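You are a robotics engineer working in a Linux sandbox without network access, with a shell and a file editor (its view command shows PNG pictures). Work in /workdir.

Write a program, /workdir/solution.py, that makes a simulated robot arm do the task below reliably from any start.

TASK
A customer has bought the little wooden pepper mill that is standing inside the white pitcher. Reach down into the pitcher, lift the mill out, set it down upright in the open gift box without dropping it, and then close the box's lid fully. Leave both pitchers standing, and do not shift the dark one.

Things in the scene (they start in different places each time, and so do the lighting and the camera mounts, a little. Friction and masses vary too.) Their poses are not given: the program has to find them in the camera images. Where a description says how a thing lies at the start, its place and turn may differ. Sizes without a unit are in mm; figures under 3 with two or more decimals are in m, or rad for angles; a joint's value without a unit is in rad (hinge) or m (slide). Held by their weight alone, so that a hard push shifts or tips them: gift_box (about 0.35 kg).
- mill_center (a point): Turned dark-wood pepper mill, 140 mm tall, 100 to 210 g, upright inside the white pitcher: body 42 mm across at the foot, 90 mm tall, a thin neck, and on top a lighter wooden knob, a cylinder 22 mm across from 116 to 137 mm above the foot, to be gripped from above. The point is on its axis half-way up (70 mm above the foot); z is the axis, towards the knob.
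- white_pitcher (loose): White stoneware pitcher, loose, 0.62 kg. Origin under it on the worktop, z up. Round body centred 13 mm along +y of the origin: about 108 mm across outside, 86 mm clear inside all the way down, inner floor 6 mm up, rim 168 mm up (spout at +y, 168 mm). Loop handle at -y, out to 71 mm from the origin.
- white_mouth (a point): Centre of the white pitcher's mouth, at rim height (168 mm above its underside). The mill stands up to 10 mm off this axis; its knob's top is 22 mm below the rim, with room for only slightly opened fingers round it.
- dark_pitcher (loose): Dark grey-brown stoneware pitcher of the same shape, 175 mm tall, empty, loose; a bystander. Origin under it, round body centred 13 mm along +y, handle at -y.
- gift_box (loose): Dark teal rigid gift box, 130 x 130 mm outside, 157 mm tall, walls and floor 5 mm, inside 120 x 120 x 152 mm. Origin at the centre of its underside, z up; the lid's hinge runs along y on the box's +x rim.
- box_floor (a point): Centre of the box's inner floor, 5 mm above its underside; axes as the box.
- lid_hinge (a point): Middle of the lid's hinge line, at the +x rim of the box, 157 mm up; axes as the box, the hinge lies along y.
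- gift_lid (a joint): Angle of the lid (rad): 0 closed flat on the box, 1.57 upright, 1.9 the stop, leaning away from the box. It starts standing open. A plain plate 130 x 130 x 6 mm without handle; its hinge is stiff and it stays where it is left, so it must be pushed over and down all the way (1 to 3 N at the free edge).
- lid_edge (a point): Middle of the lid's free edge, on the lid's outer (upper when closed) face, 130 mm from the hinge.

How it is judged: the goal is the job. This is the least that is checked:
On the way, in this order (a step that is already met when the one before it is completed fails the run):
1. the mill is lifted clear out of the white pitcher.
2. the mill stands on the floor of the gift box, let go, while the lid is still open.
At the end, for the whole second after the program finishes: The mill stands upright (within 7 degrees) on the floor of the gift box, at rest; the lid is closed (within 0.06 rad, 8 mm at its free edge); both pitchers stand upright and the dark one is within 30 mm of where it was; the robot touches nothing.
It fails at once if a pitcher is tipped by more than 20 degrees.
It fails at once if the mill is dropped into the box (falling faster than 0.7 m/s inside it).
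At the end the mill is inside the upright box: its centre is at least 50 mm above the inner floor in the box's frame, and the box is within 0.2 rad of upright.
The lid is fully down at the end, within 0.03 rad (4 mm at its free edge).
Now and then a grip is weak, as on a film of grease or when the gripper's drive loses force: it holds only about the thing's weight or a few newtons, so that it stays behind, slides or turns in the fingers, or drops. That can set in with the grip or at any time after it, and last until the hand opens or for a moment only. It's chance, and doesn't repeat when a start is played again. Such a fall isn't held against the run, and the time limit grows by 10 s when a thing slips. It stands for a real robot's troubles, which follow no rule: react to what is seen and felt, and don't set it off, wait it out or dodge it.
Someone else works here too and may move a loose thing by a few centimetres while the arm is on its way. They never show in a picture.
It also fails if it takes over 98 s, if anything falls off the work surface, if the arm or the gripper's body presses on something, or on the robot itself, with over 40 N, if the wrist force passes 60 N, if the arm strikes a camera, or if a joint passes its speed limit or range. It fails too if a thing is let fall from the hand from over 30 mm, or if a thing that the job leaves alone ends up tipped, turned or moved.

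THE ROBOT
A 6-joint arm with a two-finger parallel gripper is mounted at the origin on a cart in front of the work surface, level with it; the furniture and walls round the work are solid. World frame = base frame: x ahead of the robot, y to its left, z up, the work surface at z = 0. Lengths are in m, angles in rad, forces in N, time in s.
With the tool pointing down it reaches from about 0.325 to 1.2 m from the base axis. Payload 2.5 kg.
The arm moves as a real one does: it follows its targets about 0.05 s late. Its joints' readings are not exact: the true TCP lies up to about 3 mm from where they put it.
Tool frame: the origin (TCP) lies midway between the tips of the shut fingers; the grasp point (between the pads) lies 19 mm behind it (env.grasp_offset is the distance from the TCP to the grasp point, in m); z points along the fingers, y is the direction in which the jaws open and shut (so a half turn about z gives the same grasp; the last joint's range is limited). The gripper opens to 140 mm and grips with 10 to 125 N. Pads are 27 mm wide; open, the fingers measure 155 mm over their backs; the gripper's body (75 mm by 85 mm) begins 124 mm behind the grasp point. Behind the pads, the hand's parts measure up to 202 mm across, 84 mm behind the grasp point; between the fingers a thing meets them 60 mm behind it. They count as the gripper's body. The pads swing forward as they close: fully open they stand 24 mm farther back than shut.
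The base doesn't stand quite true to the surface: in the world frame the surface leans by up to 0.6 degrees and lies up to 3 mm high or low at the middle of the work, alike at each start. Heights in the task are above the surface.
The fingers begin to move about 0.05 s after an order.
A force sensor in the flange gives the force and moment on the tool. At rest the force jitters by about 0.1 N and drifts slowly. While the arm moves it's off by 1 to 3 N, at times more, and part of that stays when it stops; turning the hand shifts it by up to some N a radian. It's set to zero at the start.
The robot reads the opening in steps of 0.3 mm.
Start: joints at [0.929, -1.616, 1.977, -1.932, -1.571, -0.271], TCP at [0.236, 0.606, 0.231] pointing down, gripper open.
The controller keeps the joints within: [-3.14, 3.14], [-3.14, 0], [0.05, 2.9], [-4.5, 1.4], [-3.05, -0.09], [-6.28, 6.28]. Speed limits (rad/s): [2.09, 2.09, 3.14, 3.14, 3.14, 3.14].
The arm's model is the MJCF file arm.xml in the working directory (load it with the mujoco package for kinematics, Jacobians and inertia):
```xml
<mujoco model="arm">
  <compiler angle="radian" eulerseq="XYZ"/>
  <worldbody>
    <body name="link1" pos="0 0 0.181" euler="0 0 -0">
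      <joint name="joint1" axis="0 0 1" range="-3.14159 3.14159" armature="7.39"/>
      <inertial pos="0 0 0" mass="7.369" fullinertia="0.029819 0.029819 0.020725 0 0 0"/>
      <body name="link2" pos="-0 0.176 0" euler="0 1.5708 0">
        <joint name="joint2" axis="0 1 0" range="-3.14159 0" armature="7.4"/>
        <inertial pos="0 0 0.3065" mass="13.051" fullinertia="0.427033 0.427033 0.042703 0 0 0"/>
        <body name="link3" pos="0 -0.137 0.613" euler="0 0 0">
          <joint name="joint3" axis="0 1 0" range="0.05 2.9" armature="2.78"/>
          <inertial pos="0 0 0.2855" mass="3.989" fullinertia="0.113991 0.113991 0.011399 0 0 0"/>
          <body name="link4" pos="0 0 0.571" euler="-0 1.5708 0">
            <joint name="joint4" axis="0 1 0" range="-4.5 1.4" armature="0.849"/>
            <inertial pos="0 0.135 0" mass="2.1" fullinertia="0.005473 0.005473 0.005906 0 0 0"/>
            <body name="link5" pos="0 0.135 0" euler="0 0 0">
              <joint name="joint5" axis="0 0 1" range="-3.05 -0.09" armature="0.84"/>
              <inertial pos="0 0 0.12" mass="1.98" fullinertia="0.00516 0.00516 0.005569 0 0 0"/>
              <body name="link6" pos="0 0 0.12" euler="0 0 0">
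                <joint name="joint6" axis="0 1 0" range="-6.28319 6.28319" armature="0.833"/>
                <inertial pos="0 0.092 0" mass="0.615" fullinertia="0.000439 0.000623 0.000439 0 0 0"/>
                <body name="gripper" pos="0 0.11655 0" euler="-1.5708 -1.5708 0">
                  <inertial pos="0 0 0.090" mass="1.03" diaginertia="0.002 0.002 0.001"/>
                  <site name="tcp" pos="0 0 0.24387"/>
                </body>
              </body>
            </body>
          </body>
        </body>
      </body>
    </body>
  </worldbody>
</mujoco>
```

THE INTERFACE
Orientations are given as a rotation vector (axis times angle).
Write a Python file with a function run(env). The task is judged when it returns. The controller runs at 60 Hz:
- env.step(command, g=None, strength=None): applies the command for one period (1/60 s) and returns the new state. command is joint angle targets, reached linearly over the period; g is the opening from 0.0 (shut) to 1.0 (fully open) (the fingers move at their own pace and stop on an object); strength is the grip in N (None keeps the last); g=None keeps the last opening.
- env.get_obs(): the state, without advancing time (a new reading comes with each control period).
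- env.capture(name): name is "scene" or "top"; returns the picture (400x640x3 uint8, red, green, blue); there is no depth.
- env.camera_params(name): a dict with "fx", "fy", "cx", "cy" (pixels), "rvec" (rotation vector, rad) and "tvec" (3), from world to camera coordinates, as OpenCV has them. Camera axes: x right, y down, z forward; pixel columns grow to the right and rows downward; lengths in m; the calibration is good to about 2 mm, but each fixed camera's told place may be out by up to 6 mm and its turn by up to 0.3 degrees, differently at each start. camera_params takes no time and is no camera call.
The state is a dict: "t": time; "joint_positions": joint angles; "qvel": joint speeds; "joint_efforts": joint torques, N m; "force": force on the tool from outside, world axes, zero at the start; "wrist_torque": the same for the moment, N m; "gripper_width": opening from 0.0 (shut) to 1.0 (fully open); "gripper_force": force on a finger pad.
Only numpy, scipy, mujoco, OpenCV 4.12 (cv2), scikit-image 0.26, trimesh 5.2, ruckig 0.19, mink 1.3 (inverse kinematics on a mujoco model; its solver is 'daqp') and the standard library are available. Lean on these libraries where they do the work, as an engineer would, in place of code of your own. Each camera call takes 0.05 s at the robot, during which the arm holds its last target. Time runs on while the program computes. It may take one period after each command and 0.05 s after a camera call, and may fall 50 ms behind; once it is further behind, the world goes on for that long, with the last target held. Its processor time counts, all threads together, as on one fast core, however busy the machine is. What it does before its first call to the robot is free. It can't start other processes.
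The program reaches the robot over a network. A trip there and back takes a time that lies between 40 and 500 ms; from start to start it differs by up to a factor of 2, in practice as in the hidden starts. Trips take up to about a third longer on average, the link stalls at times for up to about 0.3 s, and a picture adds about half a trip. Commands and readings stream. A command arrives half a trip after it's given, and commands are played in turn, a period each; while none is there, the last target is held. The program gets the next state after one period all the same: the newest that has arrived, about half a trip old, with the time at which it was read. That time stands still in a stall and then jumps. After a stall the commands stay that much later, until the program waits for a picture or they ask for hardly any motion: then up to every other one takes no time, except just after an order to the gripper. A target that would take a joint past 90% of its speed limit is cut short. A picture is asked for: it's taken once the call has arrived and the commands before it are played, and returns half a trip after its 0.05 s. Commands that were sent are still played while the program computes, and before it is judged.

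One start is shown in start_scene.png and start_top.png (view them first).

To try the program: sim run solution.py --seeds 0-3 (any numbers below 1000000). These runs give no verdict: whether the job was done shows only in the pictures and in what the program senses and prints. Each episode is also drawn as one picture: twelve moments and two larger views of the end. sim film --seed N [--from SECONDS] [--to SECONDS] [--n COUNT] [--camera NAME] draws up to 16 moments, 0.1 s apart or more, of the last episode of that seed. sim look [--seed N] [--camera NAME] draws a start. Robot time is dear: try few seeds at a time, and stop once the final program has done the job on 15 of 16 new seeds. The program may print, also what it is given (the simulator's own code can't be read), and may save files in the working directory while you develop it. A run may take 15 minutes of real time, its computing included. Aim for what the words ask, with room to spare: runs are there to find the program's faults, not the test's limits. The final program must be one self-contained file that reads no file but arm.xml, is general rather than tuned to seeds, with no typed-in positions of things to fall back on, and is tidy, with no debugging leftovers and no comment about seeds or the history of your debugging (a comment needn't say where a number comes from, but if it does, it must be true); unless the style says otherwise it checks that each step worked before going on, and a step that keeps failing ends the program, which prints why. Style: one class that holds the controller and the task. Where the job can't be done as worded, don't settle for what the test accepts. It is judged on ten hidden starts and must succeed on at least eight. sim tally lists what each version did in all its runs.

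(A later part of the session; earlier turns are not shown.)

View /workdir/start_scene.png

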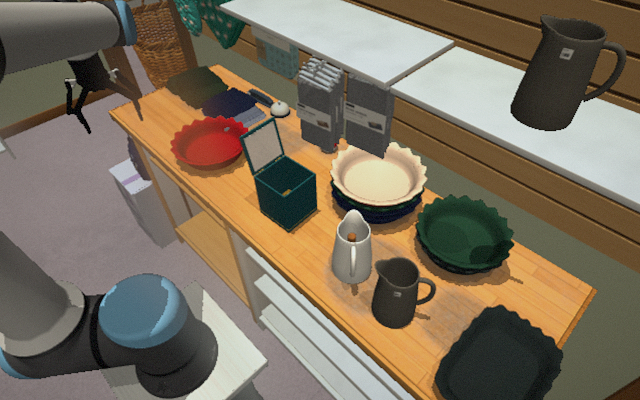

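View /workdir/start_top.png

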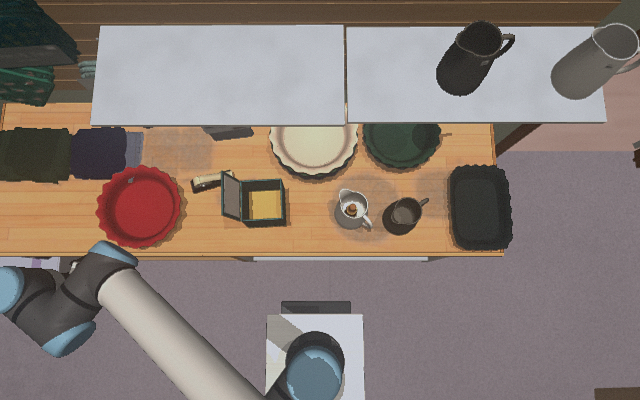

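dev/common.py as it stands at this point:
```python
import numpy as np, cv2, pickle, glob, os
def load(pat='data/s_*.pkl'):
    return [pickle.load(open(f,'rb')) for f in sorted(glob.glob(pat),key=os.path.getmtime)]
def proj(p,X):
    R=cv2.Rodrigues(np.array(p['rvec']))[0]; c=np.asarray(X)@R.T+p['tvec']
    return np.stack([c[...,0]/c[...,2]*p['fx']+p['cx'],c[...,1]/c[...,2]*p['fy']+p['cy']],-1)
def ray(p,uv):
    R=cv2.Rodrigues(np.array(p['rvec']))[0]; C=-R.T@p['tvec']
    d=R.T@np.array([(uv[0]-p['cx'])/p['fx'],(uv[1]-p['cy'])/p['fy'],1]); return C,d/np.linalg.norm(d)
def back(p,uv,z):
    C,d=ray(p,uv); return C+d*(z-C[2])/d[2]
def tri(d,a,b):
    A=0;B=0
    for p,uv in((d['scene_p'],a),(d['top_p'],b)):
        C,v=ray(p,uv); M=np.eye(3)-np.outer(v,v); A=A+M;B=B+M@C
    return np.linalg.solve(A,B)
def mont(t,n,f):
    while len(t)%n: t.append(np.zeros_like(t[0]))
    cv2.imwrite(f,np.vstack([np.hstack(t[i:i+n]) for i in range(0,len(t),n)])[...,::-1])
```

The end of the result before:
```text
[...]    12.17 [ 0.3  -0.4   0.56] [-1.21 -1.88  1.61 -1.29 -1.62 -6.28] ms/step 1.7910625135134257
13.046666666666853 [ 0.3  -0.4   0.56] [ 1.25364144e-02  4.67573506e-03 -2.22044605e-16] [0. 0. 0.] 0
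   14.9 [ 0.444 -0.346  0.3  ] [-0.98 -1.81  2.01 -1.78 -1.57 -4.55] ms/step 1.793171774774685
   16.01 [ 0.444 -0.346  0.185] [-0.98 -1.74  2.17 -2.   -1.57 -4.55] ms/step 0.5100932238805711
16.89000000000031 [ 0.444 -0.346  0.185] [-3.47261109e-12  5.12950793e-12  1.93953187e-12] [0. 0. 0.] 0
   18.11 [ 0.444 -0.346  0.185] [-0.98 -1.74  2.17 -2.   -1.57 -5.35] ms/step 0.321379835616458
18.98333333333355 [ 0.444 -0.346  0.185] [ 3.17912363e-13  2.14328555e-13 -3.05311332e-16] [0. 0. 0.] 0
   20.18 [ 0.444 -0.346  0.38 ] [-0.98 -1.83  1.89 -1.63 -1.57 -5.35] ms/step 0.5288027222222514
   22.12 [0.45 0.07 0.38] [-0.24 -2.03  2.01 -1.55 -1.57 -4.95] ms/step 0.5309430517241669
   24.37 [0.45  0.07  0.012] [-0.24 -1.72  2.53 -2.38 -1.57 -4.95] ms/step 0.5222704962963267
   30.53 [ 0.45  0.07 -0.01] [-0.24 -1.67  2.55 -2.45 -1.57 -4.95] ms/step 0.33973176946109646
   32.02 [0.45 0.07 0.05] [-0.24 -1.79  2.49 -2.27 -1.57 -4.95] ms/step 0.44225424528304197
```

```bash
cd /workdir; cat > dev/rim.py <<'E'
from common import *
from scipy.ndimage import map_coordinates as mc
from scipy.optimize import minimize
from scipy.interpolate import PchipInterpolator as P
D=load()
K=[(520,160),(942,126),(1620,160),(372,432),(996,422),(1656,472),(418,750),(1080,750),(1538,782),(492,1055),(882,1068),(1555,1072)]
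A=np.radians([0,10,20,30,45,60,90,135,180]); r=np.array([66,64,57,50,45,44,44,44,44.]); z=np.full(4,168.)
th=np.linspace(-np.pi,np.pi,90,endpoint=False)
def pts(x,r,z):
    rr=P(A,r)(abs(th))/1e3; zz=np.interp(abs(th),np.radians([0,45,90,180]),z)/1e3
    return np.c_[x[0]/1e3+rr*np.cos(th+x[2]/50),x[1]/1e3+rr*np.sin(th+x[2]/50),zz]
def ridge(im):
    b=im.min(2).astype(np.float32); return cv2.GaussianBlur(np.minimum(cv2.morphologyEx(b,cv2.MORPH_TOPHAT,np.ones((3,3))),60),(0,0),.8)
def sc(d,c,x,r,z): uv=proj(d[c+'_p'],pts(x,r,z)); return mc(d[c+'_r'],uv.T[::-1],order=1).mean()
for d,k in zip(D,K):
    X=back(d['top_p'],(k[0]%600/2+170,k[1]%300/2+130),.146)*1e3
    for c in('top','scene'):
        d[c+'_r']=ridge(d[c]); best=(0,)
        g=np.stack(np.meshgrid(np.arange(-20,21,2),np.arange(-20,21,2),[0]),-1).reshape(-1,1,3)
        for a in np.arange(0,6.28,.15)*50:
            uv=proj(d[c+'_p'],pts([X[0],X[1],a],r,z)+g/1e3); s=mc(d[c+'_r'],[uv[...,1],uv[...,0]],order=1).mean(1); i=s.argmax()
            best=max(best,(s[i],X[0]+g[i,0,0],X[1]+g[i,0,1],a))
        d[c+'_x']=np.array(best[1:])
for it in range(6):
    for d in D:
        for c in('top','scene'):
            x=d[c+'_x'];d[c+'_x']=minimize(lambda x:-sc(d,c,x,r,z),x,method='Nelder-Mead',options=dict(initial_simplex=x+np.vstack([np.zeros(3),2*np.eye(3)]),xatol=.02)).x
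    v=minimize(lambda v:-sum(sc(d,c,d[c+'_x'],v[:9],np.r_[168,v[9:]]) for d in D for c in('top','scene')),np.r_[r,z[1:]],method='Powell',options=dict(maxiter=2)).x if 0 else minimize(lambda v:-sum(sc(d,c,d[c+'_x'],v[:9],np.r_[168,v[9:]]) for d in D for c in('top','scene')),np.r_[r,z[1:]],method='L-BFGS-B',options=dict(eps=.05,maxiter=15)).x
    r,z=v[:9],np.r_[168,v[9:]]; print(r.round(1),z.round(1))
t=[]
for d in D:
    print(d['top_x'].round(1),(d['scene_x']-d['top_x']).round(1),[round(sc(d,c,d[c+'_x'],r,z)) for c in('top','scene')])
    for c in('top','scene'):
        uv=proj(d[c+'_p'],pts(d[c+'_x'],r,z)); o=np.round(uv.mean(0))
        im=cv2.resize(cv2.getRectSubPix(d[c],(59,59),tuple(o)),None,fx=5,fy=5,interpolation=cv2.INTER_CUBIC)
        for u in (uv-o+29.5)*5-.5: cv2.circle(im,tuple(np.round(u).astype(int)),1,(255,0,0),-1)
        t.append(im)
mont(t,6,'m_a.png')
E
python dev/rim.py
```

View /workdir/m_a.png

```text
[65.  57.8 55.  51.8 39.8 39.3 40.7 43.1 44.3] [168.  165.9 168.6 167.9]
[62.4 54.5 53.1 47.6 40.  39.5 40.7 42.9 44.1] [168.  164.8 168.7 167.7]
[57.7 54.2 50.4 44.4 39.6 39.5 40.7 42.6 43.7] [168.  165.4 168.4 167.3]
[56.9 54.1 49.2 43.7 39.3 39.6 40.7 42.4 43.6] [168.  166.8 167.6 166.9]
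[56.4 53.8 48.9 43.6 39.3 39.7 40.7 42.3 43.4] [168.  167.2 167.1 166.4]
[55.9 53.5 48.9 43.6 39.3 39.7 40.7 42.3 43.4] [168.  167.2 166.6 166.1]
[ 442.2 -345.2  171.2] [-0.   6.1 -2.1] [29, 37]
[520.4 -63.6  87. ] [-3.2  1.8 -1.6] [29, 30]
[ 436.5 -200.5  259.9] [ 6.7 -7.7  3.1] [29, 31]
[ 493.6 -116.7   55.9] [-8.   3.7  1.7] [31, 34]
[ 527.9 -167.8   43.1] [ 3.9 -0.7  0.5] [29, 35]
[ 434.4 -258.2  -13.4] [ 4.  -0.4  3.6] [27, 39]
[ 465.1 -208.4  178.1] [ 3.4  5.8 -1.3] [28, 38]
[ 454.5 -308.6  194.4] [-6.2  0.1 -1.4] [30, 40]
[423.2 -66.1 173.5] [ 7.3  2.4 -3.2] [31, 37]
[ 493.8 -297.2  189.7] [-7.4  2.3 -0.3] [33, 40]
[446.5  12.4  74.2] [ 5.1  4.9 -1.6] [28, 21]
[454.  -89.    4.2] [ 1.2 -1.5  1.5] [29, 24]
```

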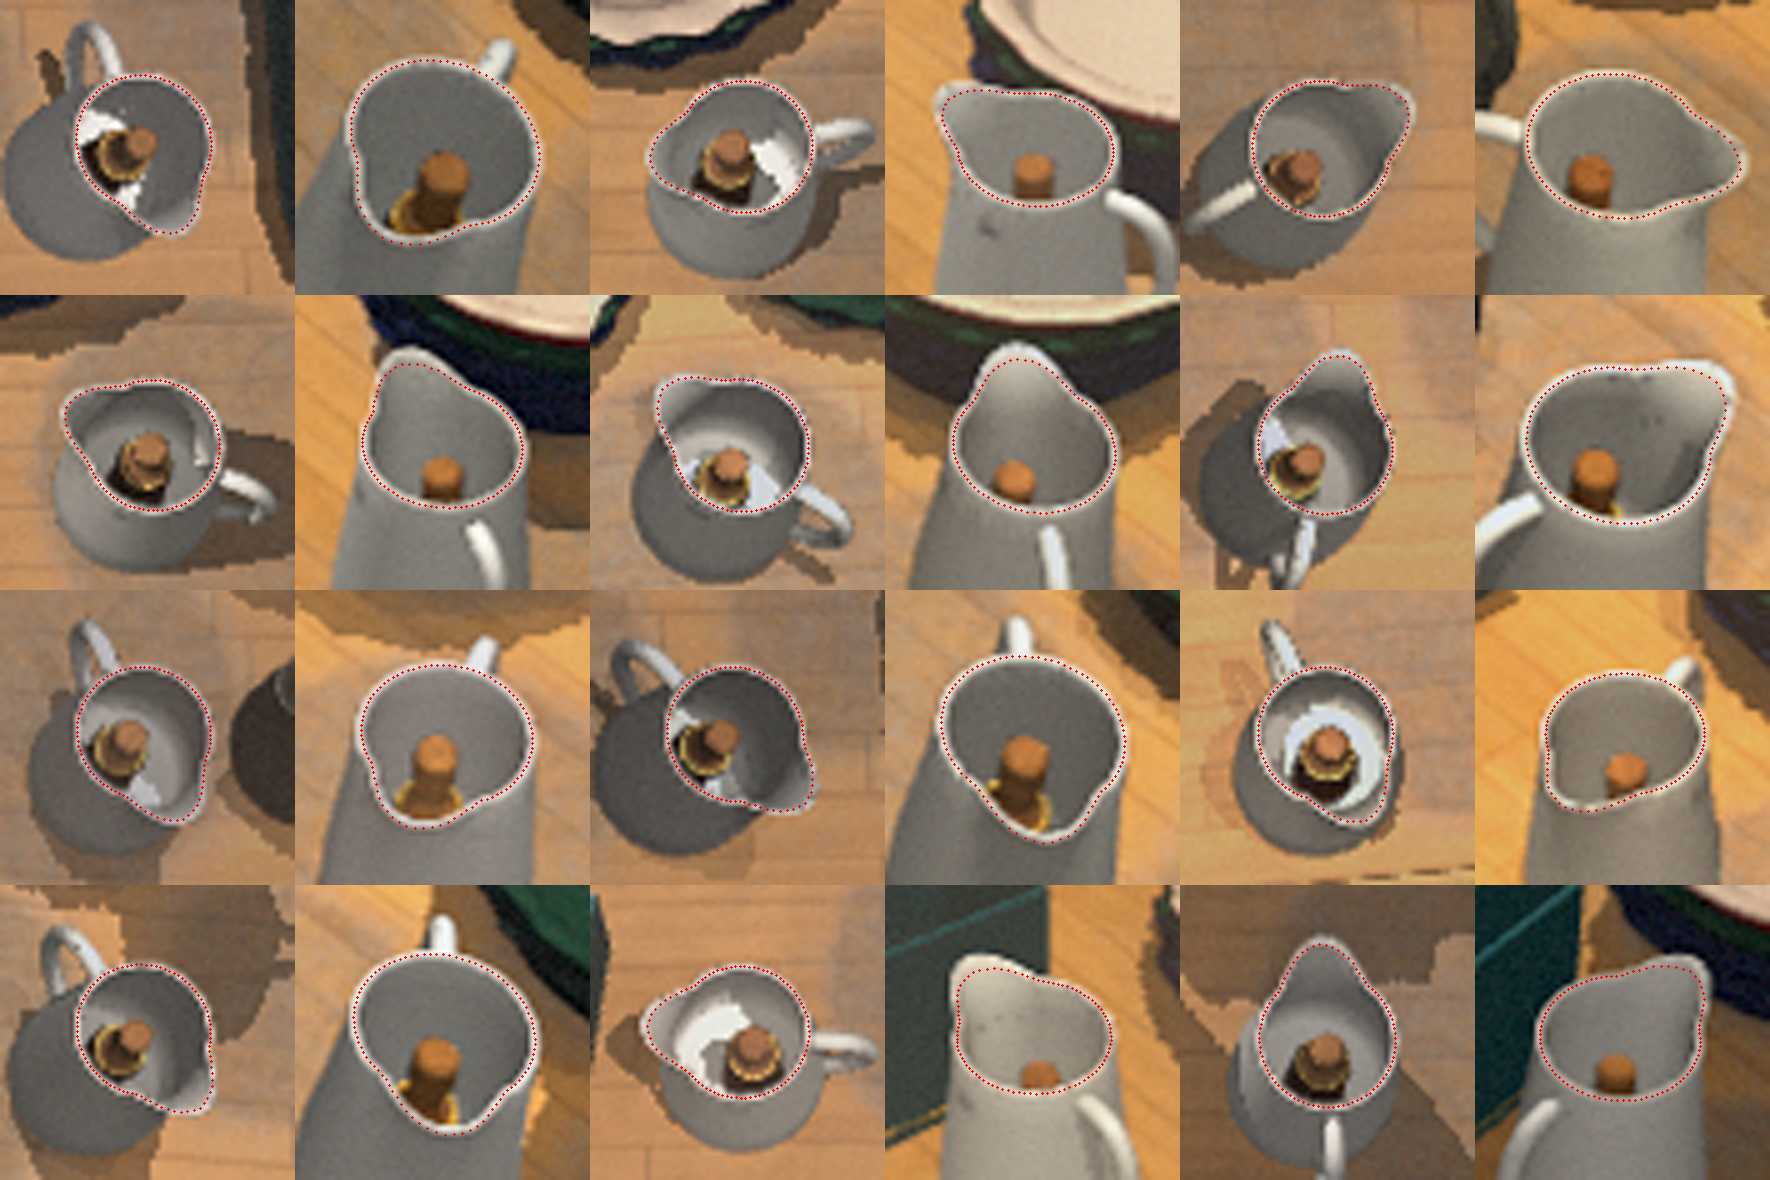

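```bash
cd /workdir; cat > dev/part_head.py <<'E'
"""Move the pepper mill from the white pitcher into the gift box and close the lid."""
from types import SimpleNamespace

import cv2
import mink
import mujoco
import numpy as np
import ruckig
from scipy.spatial.transform import Rotation

DT = 1 / 60
UP = np.array([0.0, 0.0, 1.0])

# Sizes of the things.
MILL_HEIGHT, KNOB_RADIUS, KNOB_BOTTOM, KNOB_TOP = 0.140, 0.011, 0.116, 0.137
PITCHER_FLOOR, PITCHER_RIM = 0.006, 0.167
# Outline of the pitcher's rim as fitted to pictures: radius by angle from the spout.
RIM_ANGLES = np.radians([0, 10, 20, 30, 45, 60, 90, 135, 180])
RIM_RADII = np.array([58, 55, 49.5, 44, 39.5, 39.7, 40.7, 42.3, 43.4]) / 1000
BOX_HALF, BOX_HEIGHT, BOX_WALL = 0.065, 0.157, 0.005
LID_LENGTH, LID_THICKNESS, LID_BORDER, LID_STOP = 0.130, 0.006, 0.008, 1.9

# The hand.
MAX_OPENING, PAD_HALF_WIDTH, PAD_THICKNESS = 0.140, 0.0135, 0.0075

# The part of the counter that is searched.
COUNTER_X, COUNTER_Y = (0.28, 0.68), (-0.55, 0.55)

# Corners of a cuboid's faces, anticlockwise from outside; corner = 4 * x + 2 * y + z.
FACES = np.array([[0, 1, 3, 2], [4, 6, 7, 5], [0, 4, 5, 1],
                  [2, 3, 7, 6], [0, 2, 6, 4], [1, 5, 7, 3]])


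def grid(*axes):
    """All combinations of the given values, one per row."""
    return np.stack(np.meshgrid(*axes, indexing="ij"), -1).reshape(-1, len(axes))


def heading(yaw):
    """Level unit vector(s) at the given angle from the x axis."""
    return np.stack([np.cos(yaw), np.sin(yaw), np.zeros_like(yaw)], -1)


def cuboid(xs, ys, zs):
    """The six faces of a cuboid with the given bounds."""
    return grid(xs, ys, zs)[FACES]


def placed(points, poses):
    """A copy of the points for each pose (x, y, yaw) on the counter."""
    poses = np.atleast_2d(poses)
    x, y, yaw = poses.T.reshape(3, -1, *[1] * (points.ndim - 1))
    px, py, pz = np.moveaxis(points, -1, 0)
    c, s = np.cos(yaw), np.sin(yaw)
    return np.stack(np.broadcast_arrays(x + c * px - s * py, y + s * px + c * py, pz), -1)


def project(view, points):
    """Pixels at which world points appear."""
    local = (points - view.origin) @ view.rotation.T
    return local[..., :2] / local[..., 2:] * view.focal + view.centre


def sample(picture, pixels):
    """Interpolated values of a one-channel picture."""
    flat = pixels.reshape(len(pixels), -1, 2).astype(np.float32)
    values = cv2.remap(picture, flat, None, cv2.INTER_LINEAR, borderMode=cv2.BORDER_REPLICATE)
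    return values.reshape(pixels.shape[:-1])


def at_height(view, points, z):
    """Where the sight lines through the points cross the height z."""
    rays = points - view.origin
    return view.origin + rays * (z - view.origin[2]) / rays[..., 2:]


def ridges(picture, cap):
    """Strength of thin bright lines, from 0 to 1."""
    lines = cv2.morphologyEx(picture, cv2.MORPH_TOPHAT, np.ones((3, 3)))
    return cv2.GaussianBlur(np.minimum(lines / cap, 1), (0, 0), 0.8)


def outline_contrast(view, picture, faces, reach=1.0, count=8):
    """How much darker each candidate solid is than its surroundings, along its outline.

    Edges between two faces that both look at the camera cancel, which leaves the outline.
    """
    start = project(view, faces)
    edge = np.roll(start, -1, axis=2) - start
    facing = edge[:, :, 0, 0] * edge[:, :, 1, 1] < edge[:, :, 0, 1] * edge[:, :, 1, 0]
    used = facing.any(0)
    start, edge, facing = start[:, used], edge[:, used], facing[:, used]
    length = np.linalg.norm(edge, axis=-1) + 1e-9
    outward = (reach * edge[..., ::-1] * [-1, 1] / length[..., None])[..., None, :]
    along = start[..., None, :] + edge[..., None, :] * ((np.arange(count) + 0.5) / count)[:, None]
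    step = np.tanh(sample(picture, along + outward) - sample(picture, along - outward))
    return (step.mean(-1) * length * facing[..., None]).sum((1, 2))


def climb(score, start, steps, rounds=5):
    """Maximise a score over ever finer grids round the start. Returns (best, its score)."""
    offsets = grid(*[step * np.arange(-2, 3) for step in steps])
    best = np.array(start, float)
    for level in range(rounds):
        candidates = best + offsets / 2 ** level
        values = score(candidates)
        best = candidates[values.argmax()]
    return best, values.max()


def search_outline(view, picture, outline, yaws, xs=COUNTER_X, ys=COUNTER_Y):
    """The pose (x, y, yaw) at which a level outline collects the most from the picture."""
    cell, radius = 0.002, 48
    xs, ys = np.arange(*xs, cell), np.arange(*ys, cell)
    plan = sample(picture, project(view, grid(xs, ys, outline[:1, 2])).reshape(len(xs), -1, 2))
    best, pose = -np.inf, None
    for yaw in yaws:
        cells = np.round(placed(outline, [0, 0, yaw])[0, :, :2] / cell).astype(int) + radius
        kernel = np.zeros((2 * radius + 1,) * 2, np.float32)
        np.add.at(kernel, tuple(cells.T), 1)
        _, value, _, (j, i) = cv2.minMaxLoc(
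            cv2.filter2D(plan, -1, kernel, borderType=cv2.BORDER_CONSTANT))
        if value > best:
            best, pose = value, np.array([xs[i], ys[j], yaw])
    return pose


def rim_radius(angle):
    """Radius of the pitcher's rim at an angle from the spout."""
    return np.interp(np.arccos(np.cos(angle)), RIM_ANGLES, RIM_RADII)


def find_mouth(view, near=None):
    """Pose (x, y, spout yaw) of the white pitcher's rim, and how clearly it shows."""
    angles = np.linspace(-np.pi, np.pi, 90, endpoint=False)
    rim = heading(angles) * rim_radius(angles)[:, None] + PITCHER_RIM * UP
    red, _, blue = view.colours
    lines = ridges(blue, 60) * np.clip(4 * blue / (red + 1) - 1.6, 0, 1)
    region = [] if near is None else [(c - 0.12, c + 0.12) for c in near[:2]]
    pose = search_outline(view, lines, rim, np.radians(np.arange(0, 360, 15)), *region)
    return climb(lambda poses: sample(lines, project(view, placed(rim, poses))).mean(1),
                 pose, [0.001, 0.001, 0.08])


def find_knob(view, mouth):
    """Centre of the knob's top face inside the pitcher, and its contrast."""
    red, green, _ = view.colours
    orange = cv2.GaussianBlur(red - green, (0, 0), 0.6)
    ring = heading(np.linspace(0, 2 * np.pi, 32, endpoint=False))
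    height = PITCHER_FLOOR + KNOB_TOP

    def score(places):
        centres = np.c_[places, np.full(len(places), height)][:, None]
        inner, outer = (centres + (KNOB_RADIUS + d) * ring for d in (-0.003, 0.003))
        x, y = np.moveaxis(at_height(view, outer, PITCHER_RIM)[..., :2] - mouth[:2], -1, 0)
        room = rim_radius(np.arctan2(y, x) - mouth[2]) - np.hypot(x, y)
        seen = np.clip(room / 0.003 - 0.5, 0, 1)
        step = sample(orange, project(view, inner)) - sample(orange, project(view, outer))
        return (step * seen).mean(1)

    span = np.arange(-0.034, 0.035, 0.002)
    places = mouth[:2] + grid(span, span)
    place, contrast = climb(score, places[score(places).argmax()], [0.001, 0.001], 3)
    return np.r_[place, height], contrast


def box_rim():
    """Points along the middle of the box's rim, in the box's frame."""
    half = BOX_HALF - BOX_WALL / 2
    side = grid([half], np.linspace(-half, half, 24, endpoint=False), [BOX_HEIGHT])
    return placed(side, grid([0], [0], np.arange(4) * np.pi / 2)).reshape(-1, 3)


def on_lid(points, angle):
    """Points given from the hinge with the lid closed, in the box's frame at a lid angle."""
    return points @ Rotation.from_euler("y", angle).as_matrix().T + [BOX_HALF, 0, BOX_HEIGHT]


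def box_scorer(view):
    """A function that rates box poses, at a lid angle, against the picture."""
    red, green, _ = view.colours
    shade = cv2.GaussianBlur(2 * np.log(red + 20), (0, 0), 0.6)
    lines = ridges(green, 25) * (green > red)
    width, rim = [-BOX_HALF, BOX_HALF], box_rim()
    body = cuboid(width, width, [0, BOX_HEIGHT])
    lid = cuboid([-LID_LENGTH, 0], width, [0, LID_THICKNESS])
    lining = cuboid([LID_BORDER - LID_LENGTH, -LID_BORDER],
                    [LID_BORDER - BOX_HALF, BOX_HALF - LID_BORDER], [0, 0])[4:5]

    def score(poses, angle, reach=1.0, count=8):
        dark = placed(np.concatenate([body, on_lid(lid, angle)]), poses)
        pale = placed(on_lid(lining, angle), poses)
        return (outline_contrast(view, shade, dark, reach, count)
                - outline_contrast(view, shade, pale, reach, count)
                + 150 * sample(lines, project(view, placed(rim, poses))).mean(1))
    return score


def fit_box(score, pose):
    """Refine a box pose together with the lid's angle."""
    angles = np.arange(0, LID_STOP + 0.1, 0.05)
    for _ in range(2):
        angle = max(angles, key=lambda a: score(pose, a)[0])
        pose, quality = climb(lambda poses: score(poses, angle), pose, [0.003, 0.003, 0.04], 4)
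        angles = angle + np.arange(-0.1, 0.1, 0.01)
    return SimpleNamespace(pose=pose, angle=angle, quality=quality)


def find_box(view):
    """The box anywhere on the counter, by its teal rim."""
    red, green, blue = view.colours
    teal = cv2.GaussianBlur(np.minimum(green, blue) - red, (0, 0), 0.7)
    lines = ridges(green, 25) * np.clip(teal / 10 + 0.5, 0, 1)
    pose = search_outline(view, lines, box_rim(), np.radians(np.arange(0, 90, 4)))
    sides = pose + grid([0], [0], np.arange(4) * np.pi / 2)
    score = box_scorer(view)
    values = np.max([score(sides, a) for a in np.arange(1.2, LID_STOP + 0.1, 0.04)], axis=0)
    return fit_box(score, sides[values.argmax()])


def track_box(view, box):
    """The box within some centimetres of where it was."""
    score = box_scorer(view)
    span = np.arange(-0.06, 0.061, 0.0075)
    poses = box.pose + grid(span, span, np.arange(-2, 3) * 0.12)
    return fit_box(score, poses[score(poses, box.angle, 2.0, 4).argmax()])


def find_fingertips(view, position, rotation):
    """Level offset at which the shut fingertips appear from where they should, and contrast."""
    shade = cv2.GaussianBlur(np.max(view.colours, axis=0) / 100, (0, 0), 0.6)
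    tips = cuboid([-PAD_HALF_WIDTH, PAD_HALF_WIDTH], [-PAD_THICKNESS, PAD_THICKNESS], [-0.03, 0])
    tips = position + tips @ rotation.T

    def score(shifts):
        return outline_contrast(view, shade, placed(tips, np.c_[shifts, np.zeros(len(shifts))]))

    span = np.arange(-0.018, 0.019, 0.002)
    shifts = grid(span, span)
    shift, contrast = climb(score, shifts[score(shifts).argmax()], [0.001, 0.001], 3)
    return np.r_[shift, 0], contrast


def make_view(picture, params):
    rotation = Rotation.from_rotvec(params["rvec"]).as_matrix()
    return SimpleNamespace(
        colours=cv2.split(picture.astype(np.float32)), rotation=rotation,
        origin=-rotation.T @ params["tvec"], focal=np.array([params["fx"], params["fy"]]),
        centre=np.array([params["cx"], params["cy"]]))
E
cat > dev/tp.py <<'E'
from common import *
from part_head import *
import time
cv2.setNumThreads(1)
np.set_printoptions(precision=3,suppress=True,linewidth=200)
t=[];tb=[]
for d in load():
    T,S=[make_view(d[c],d[c+'_p']) for c in('top','scene')]
    t0=time.process_time();m,q=find_mouth(T);m2,q2=find_mouth(S,m);k,c=find_knob(T,m);k2,c2=find_knob(S,m2);t1=time.process_time()
    b=find_box(T);t2=time.process_time();b2=track_box(S,SimpleNamespace(pose=b.pose+np.random.uniform(-1,1,3)*[.04,.04,.2],angle=b.angle));t3=time.process_time()
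    print('%.2f %.2f %.0f %.0f'%(q,q2,c,c2),(placed(k-np.r_[m[:2],0],[0,0,-m[2]])[0,:2]*1e3).round(1),(((k2-m2)-(k-m))[:2]*1e3).round(1),b.pose,b2.pose-b.pose,'%.2f %.2f %.0f %.0f'%(b.angle,b2.angle,b.quality,b2.quality),np.diff([t0,t1,t2,t3]))
    for v,c,kk,bb in((T,'top',k,b),(S,'scene',k2,b2)):
        uv=project(v,kk+.011*heading(np.arange(0,6.28,.3)));o=np.round(uv.mean(0))
        im=cv2.resize(cv2.getRectSubPix(d[c],(29,29),tuple(o)),None,fx=7,fy=7,interpolation=cv2.INTER_CUBIC)
        for u in (uv-o+14.5)*7-.5: cv2.circle(im,tuple(np.round(u).astype(int)),1,(0,0,255),-1)
        t.append(im)
        w=[-.065,.065];uv=project(v,placed(np.concatenate([cuboid(w,w,[0,.157]),on_lid(cuboid([-.13,0],w,[0,.006]),bb.angle),on_lid(cuboid([-.122,-.008],[-.057,.057],[0,0]),bb.angle)]),bb.pose)[0]);o=np.round(uv.mean((0,1)))+[0,12]
        im=cv2.resize(cv2.getRectSubPix(d[c],(99,133),tuple(o)),None,fx=3,fy=3,interpolation=cv2.INTER_CUBIC)
        cv2.polylines(im,list(np.round((uv-o+[49.5,66.5])*3-.5).astype(np.int32)),True,(255,255,0));tb.append(im)
mont(t,8,'m_a.png');mont(tb,6,'m_b.png')
E
OMP_NUM_THREADS=1 python dev/tp.py
```

View /workdir/m_a.png

View /workdir/m_b.png

```text
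Traceback (most recent call last):
  File "/workdir/dev/tp.py", line 10, in <module>
    b=find_box(T);t2=time.process_time();b2=track_box(S,SimpleNamespace(pose=b.pose+np.random.uniform(-1,1,3)*[.04,.04,.2],angle=b.angle));t3=time.process_time()
  File "/workdir/dev/part_head.py", line 217, in find_box
    values = np.max([score(sides, a) for a in np.arange(1.2, LID_STOP + 0.1, 0.04)], axis=0)
                     ~~~~~^^^^^^^^^^
  File "/workdir/dev/part_head.py", line 194, in score
    - outline_contrast(view, shade, pale, reach, count)
      ~~~~~~~~~~~~~~~~^^^^^^^^^^^^^^^^^^^^^^^^^^^^^^^^^
  File "/workdir/dev/part_head.py", line 96, in outline_contrast
    step = np.tanh(sample(picture, along + outward) - sample(picture, along - outward))
                   ~~~~~~^^^^^^^^^^^^^^^^^^^^^^^^^^
  File "/workdir/dev/part_head.py", line 67, in sample
    values = cv2.remap(picture, flat, None, cv2.INTER_LINEAR, borderMode=cv2.BORDER_REPLICATE)
cv2.error: OpenCV(4.12.0) /io/opencv/modules/imgproc/src/imgwarp.cpp:1703: error: (-215:Assertion failed) !_map1.empty() in function 'remap'
```

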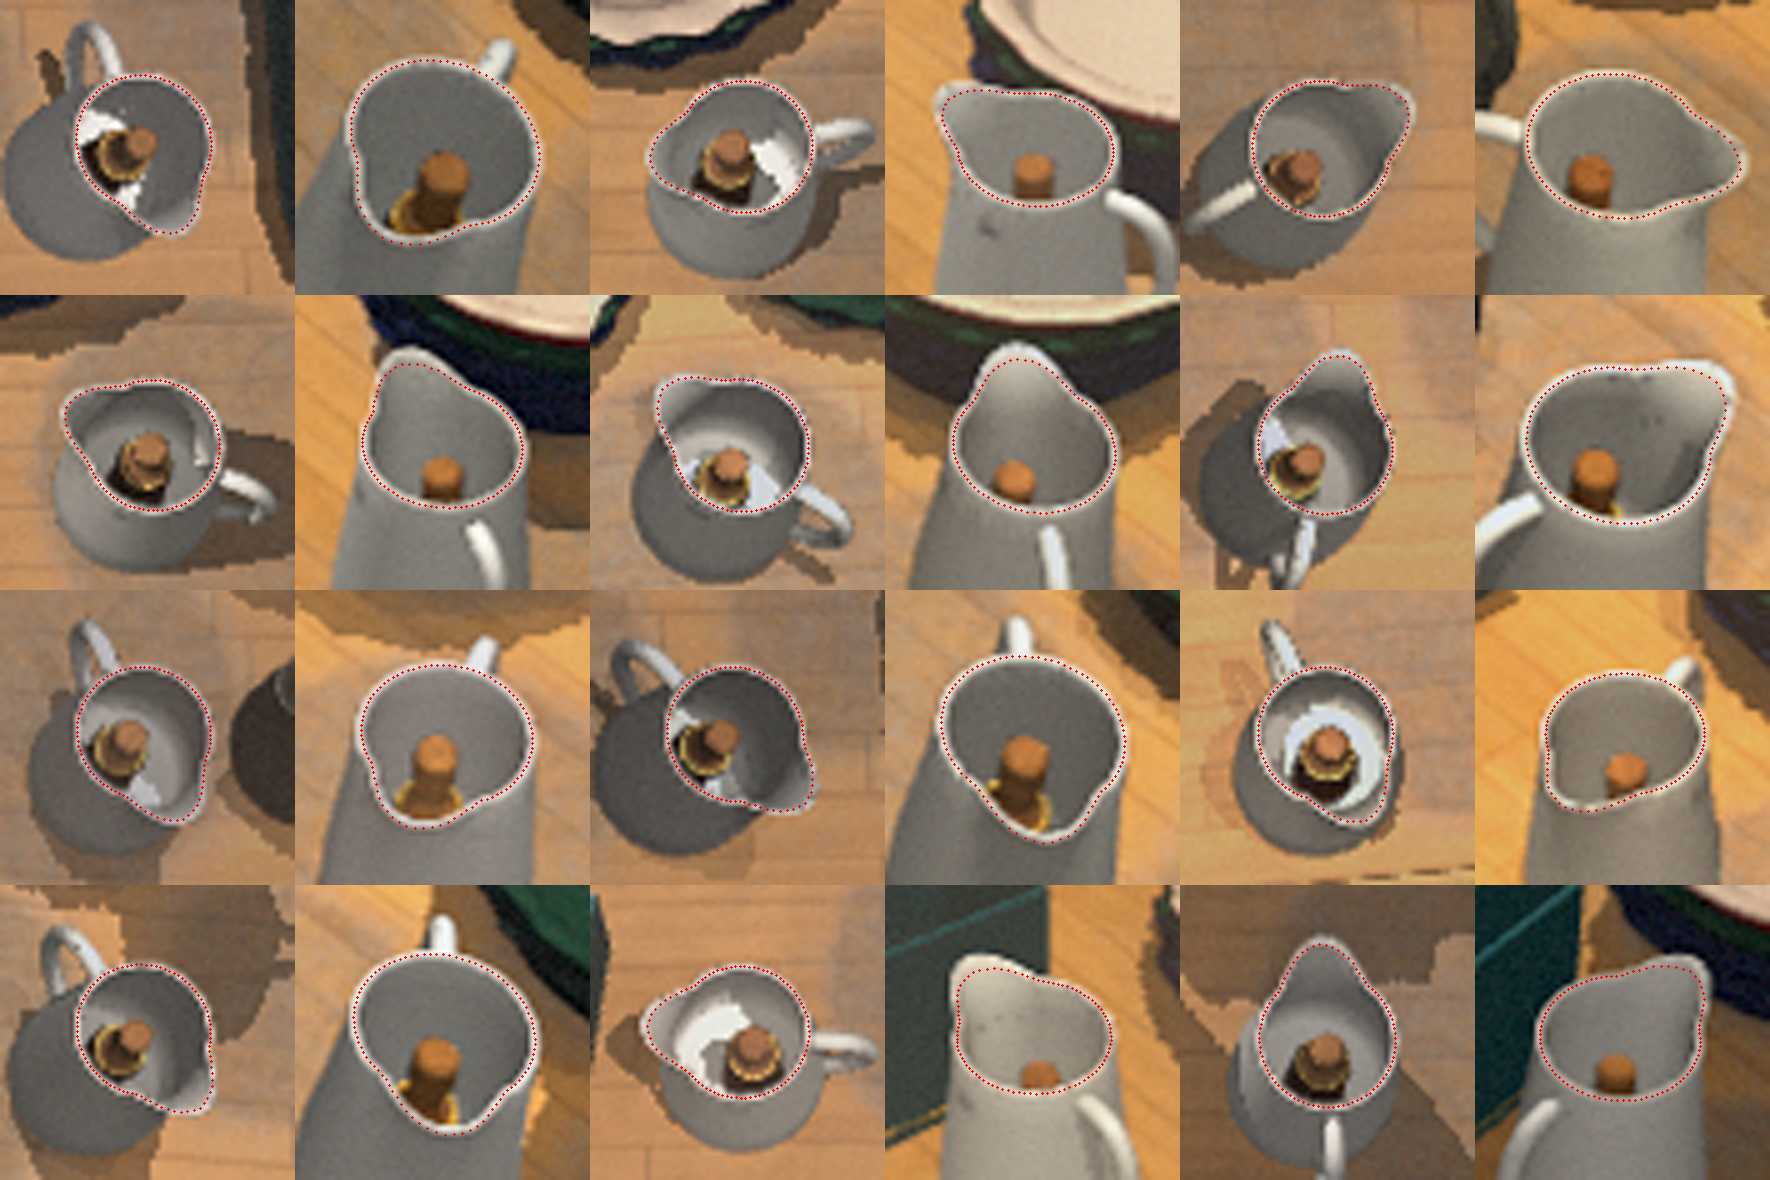

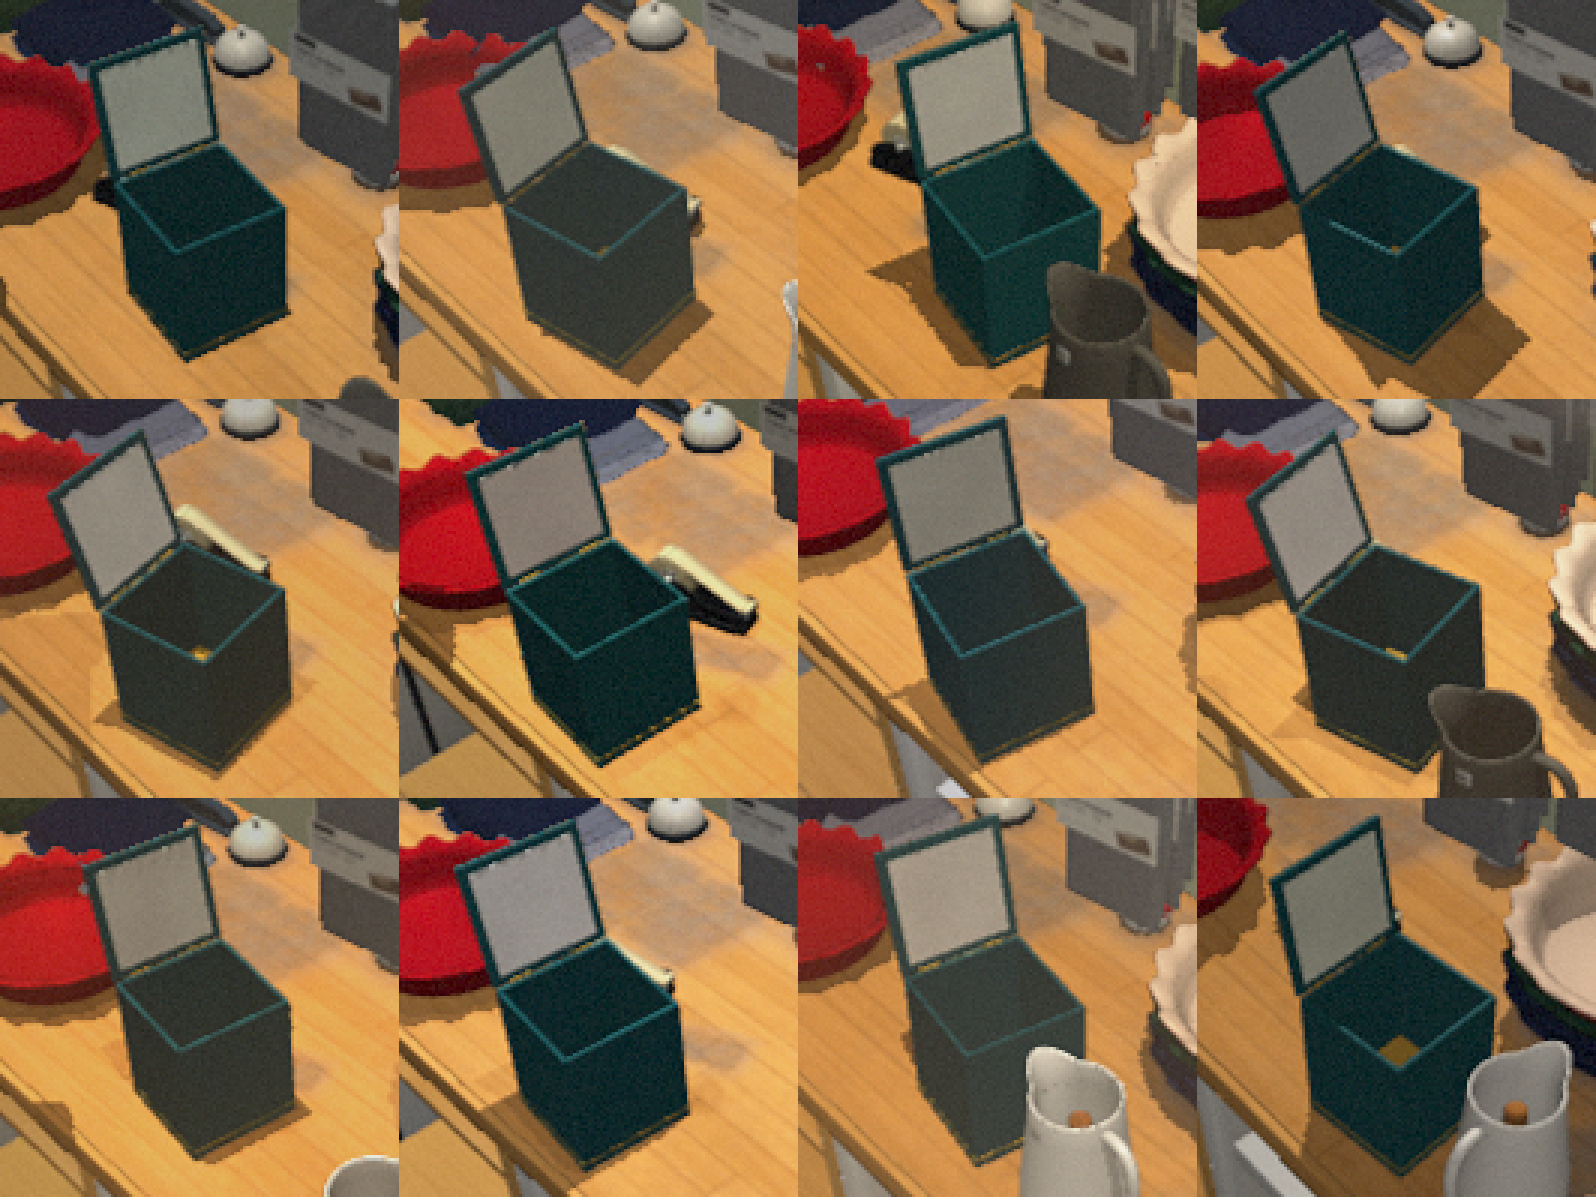

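```bash
cd /workdir; python - <<'E'
s=open('dev/part_head.py').read()
s=s.replace("    used = facing.any(0)\n","    used = facing.any(0)\n    if not used.any():\n        return np.zeros(len(faces))\n")
open('dev/part_head.py','w').write(s)
E
OMP_NUM_THREADS=1 python dev/tp.py
```

```text
0.47 0.58 24 37 [-3.   5.6] [-0.5  0. ] [0.514 0.242 1.456] [-0.001  0.004  0.017] 1.76 1.71 356 463 [0.422 0.23  0.079]
0.47 0.50 27 35 [ 2.4 -6.5] [-0.5  0.8] [0.472 0.228 1.74 ] [-0.002  0.006 -0.008] 1.74 1.74 324 391 [0.273 0.24  0.075]
0.48 0.52 24 42 [-11.  -4.] [-0.3  0. ] [0.518 0.166 1.381] [ 0.008 -0.004  0.003] 1.69 1.67 348 443 [0.254 0.231 0.075]
0.52 0.56 26 38 [-0.9 -2.1] [-0.3  0.3] [0.49  0.251 1.8  ] [-0.008  0.007  0.011] 1.75 1.72 332 435 [0.254 0.234 0.072]
0.48 0.58 32 44 [-2.7  7.3] [-0.5 -0.3] [0.462 0.219 1.795] [0.001 0.003 0.01 ] 1.81 1.81 375 453 [0.255 0.233 0.075]
0.45 0.66 30 48 [-6.9  4.6] [-0.3  0.7] [0.433 0.279 6.208] [0.004 0.003 0.06 ] 1.20 0.10 248 349 [0.253 0.227 0.076]
0.47 0.60 24 43 [-5.5 -3. ] [-1.3  0.5] [0.437 0.181 1.341] [ 0.004  0.009 -0.002] 1.65 1.66 262 490 [0.338 0.251 0.074]
0.50 0.63 27 45 [-5.5  1. ] [-1.7 -0.5] [0.481 0.174 1.81 ] [-0.004  0.001  0.004] 1.79 1.79 334 442 [0.258 0.233 0.075]
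0.52 0.60 35 43 [1.5 3.4] [-0.2  0.3] [0.489 0.256 1.436] [0.007 0.002 0.019] 1.74 1.71 332 431 [0.288 0.328 0.112]
0.54 0.64 28 45 [-2.3  1.2] [-1.  -0.2] [0.449 0.251 1.466] [-0.007  0.008  0.008] 1.76 1.75 349 508 [0.333 0.257 0.091]
0.46 0.36 23 26 [-9.7  1.2] [0.2 1.5] [0.484 0.174 1.386] [ 0.006  0.007 -0.008] 1.77 1.79 305 401 [0.292 0.322 0.105]
0.48 0.40 25 31 [-4.1 -1.5] [0.2 0. ] [0.452 0.069 1.661] [ 0.001 -0.     0.001] 1.71 1.68 304 441 [0.296 0.273 0.073]
```

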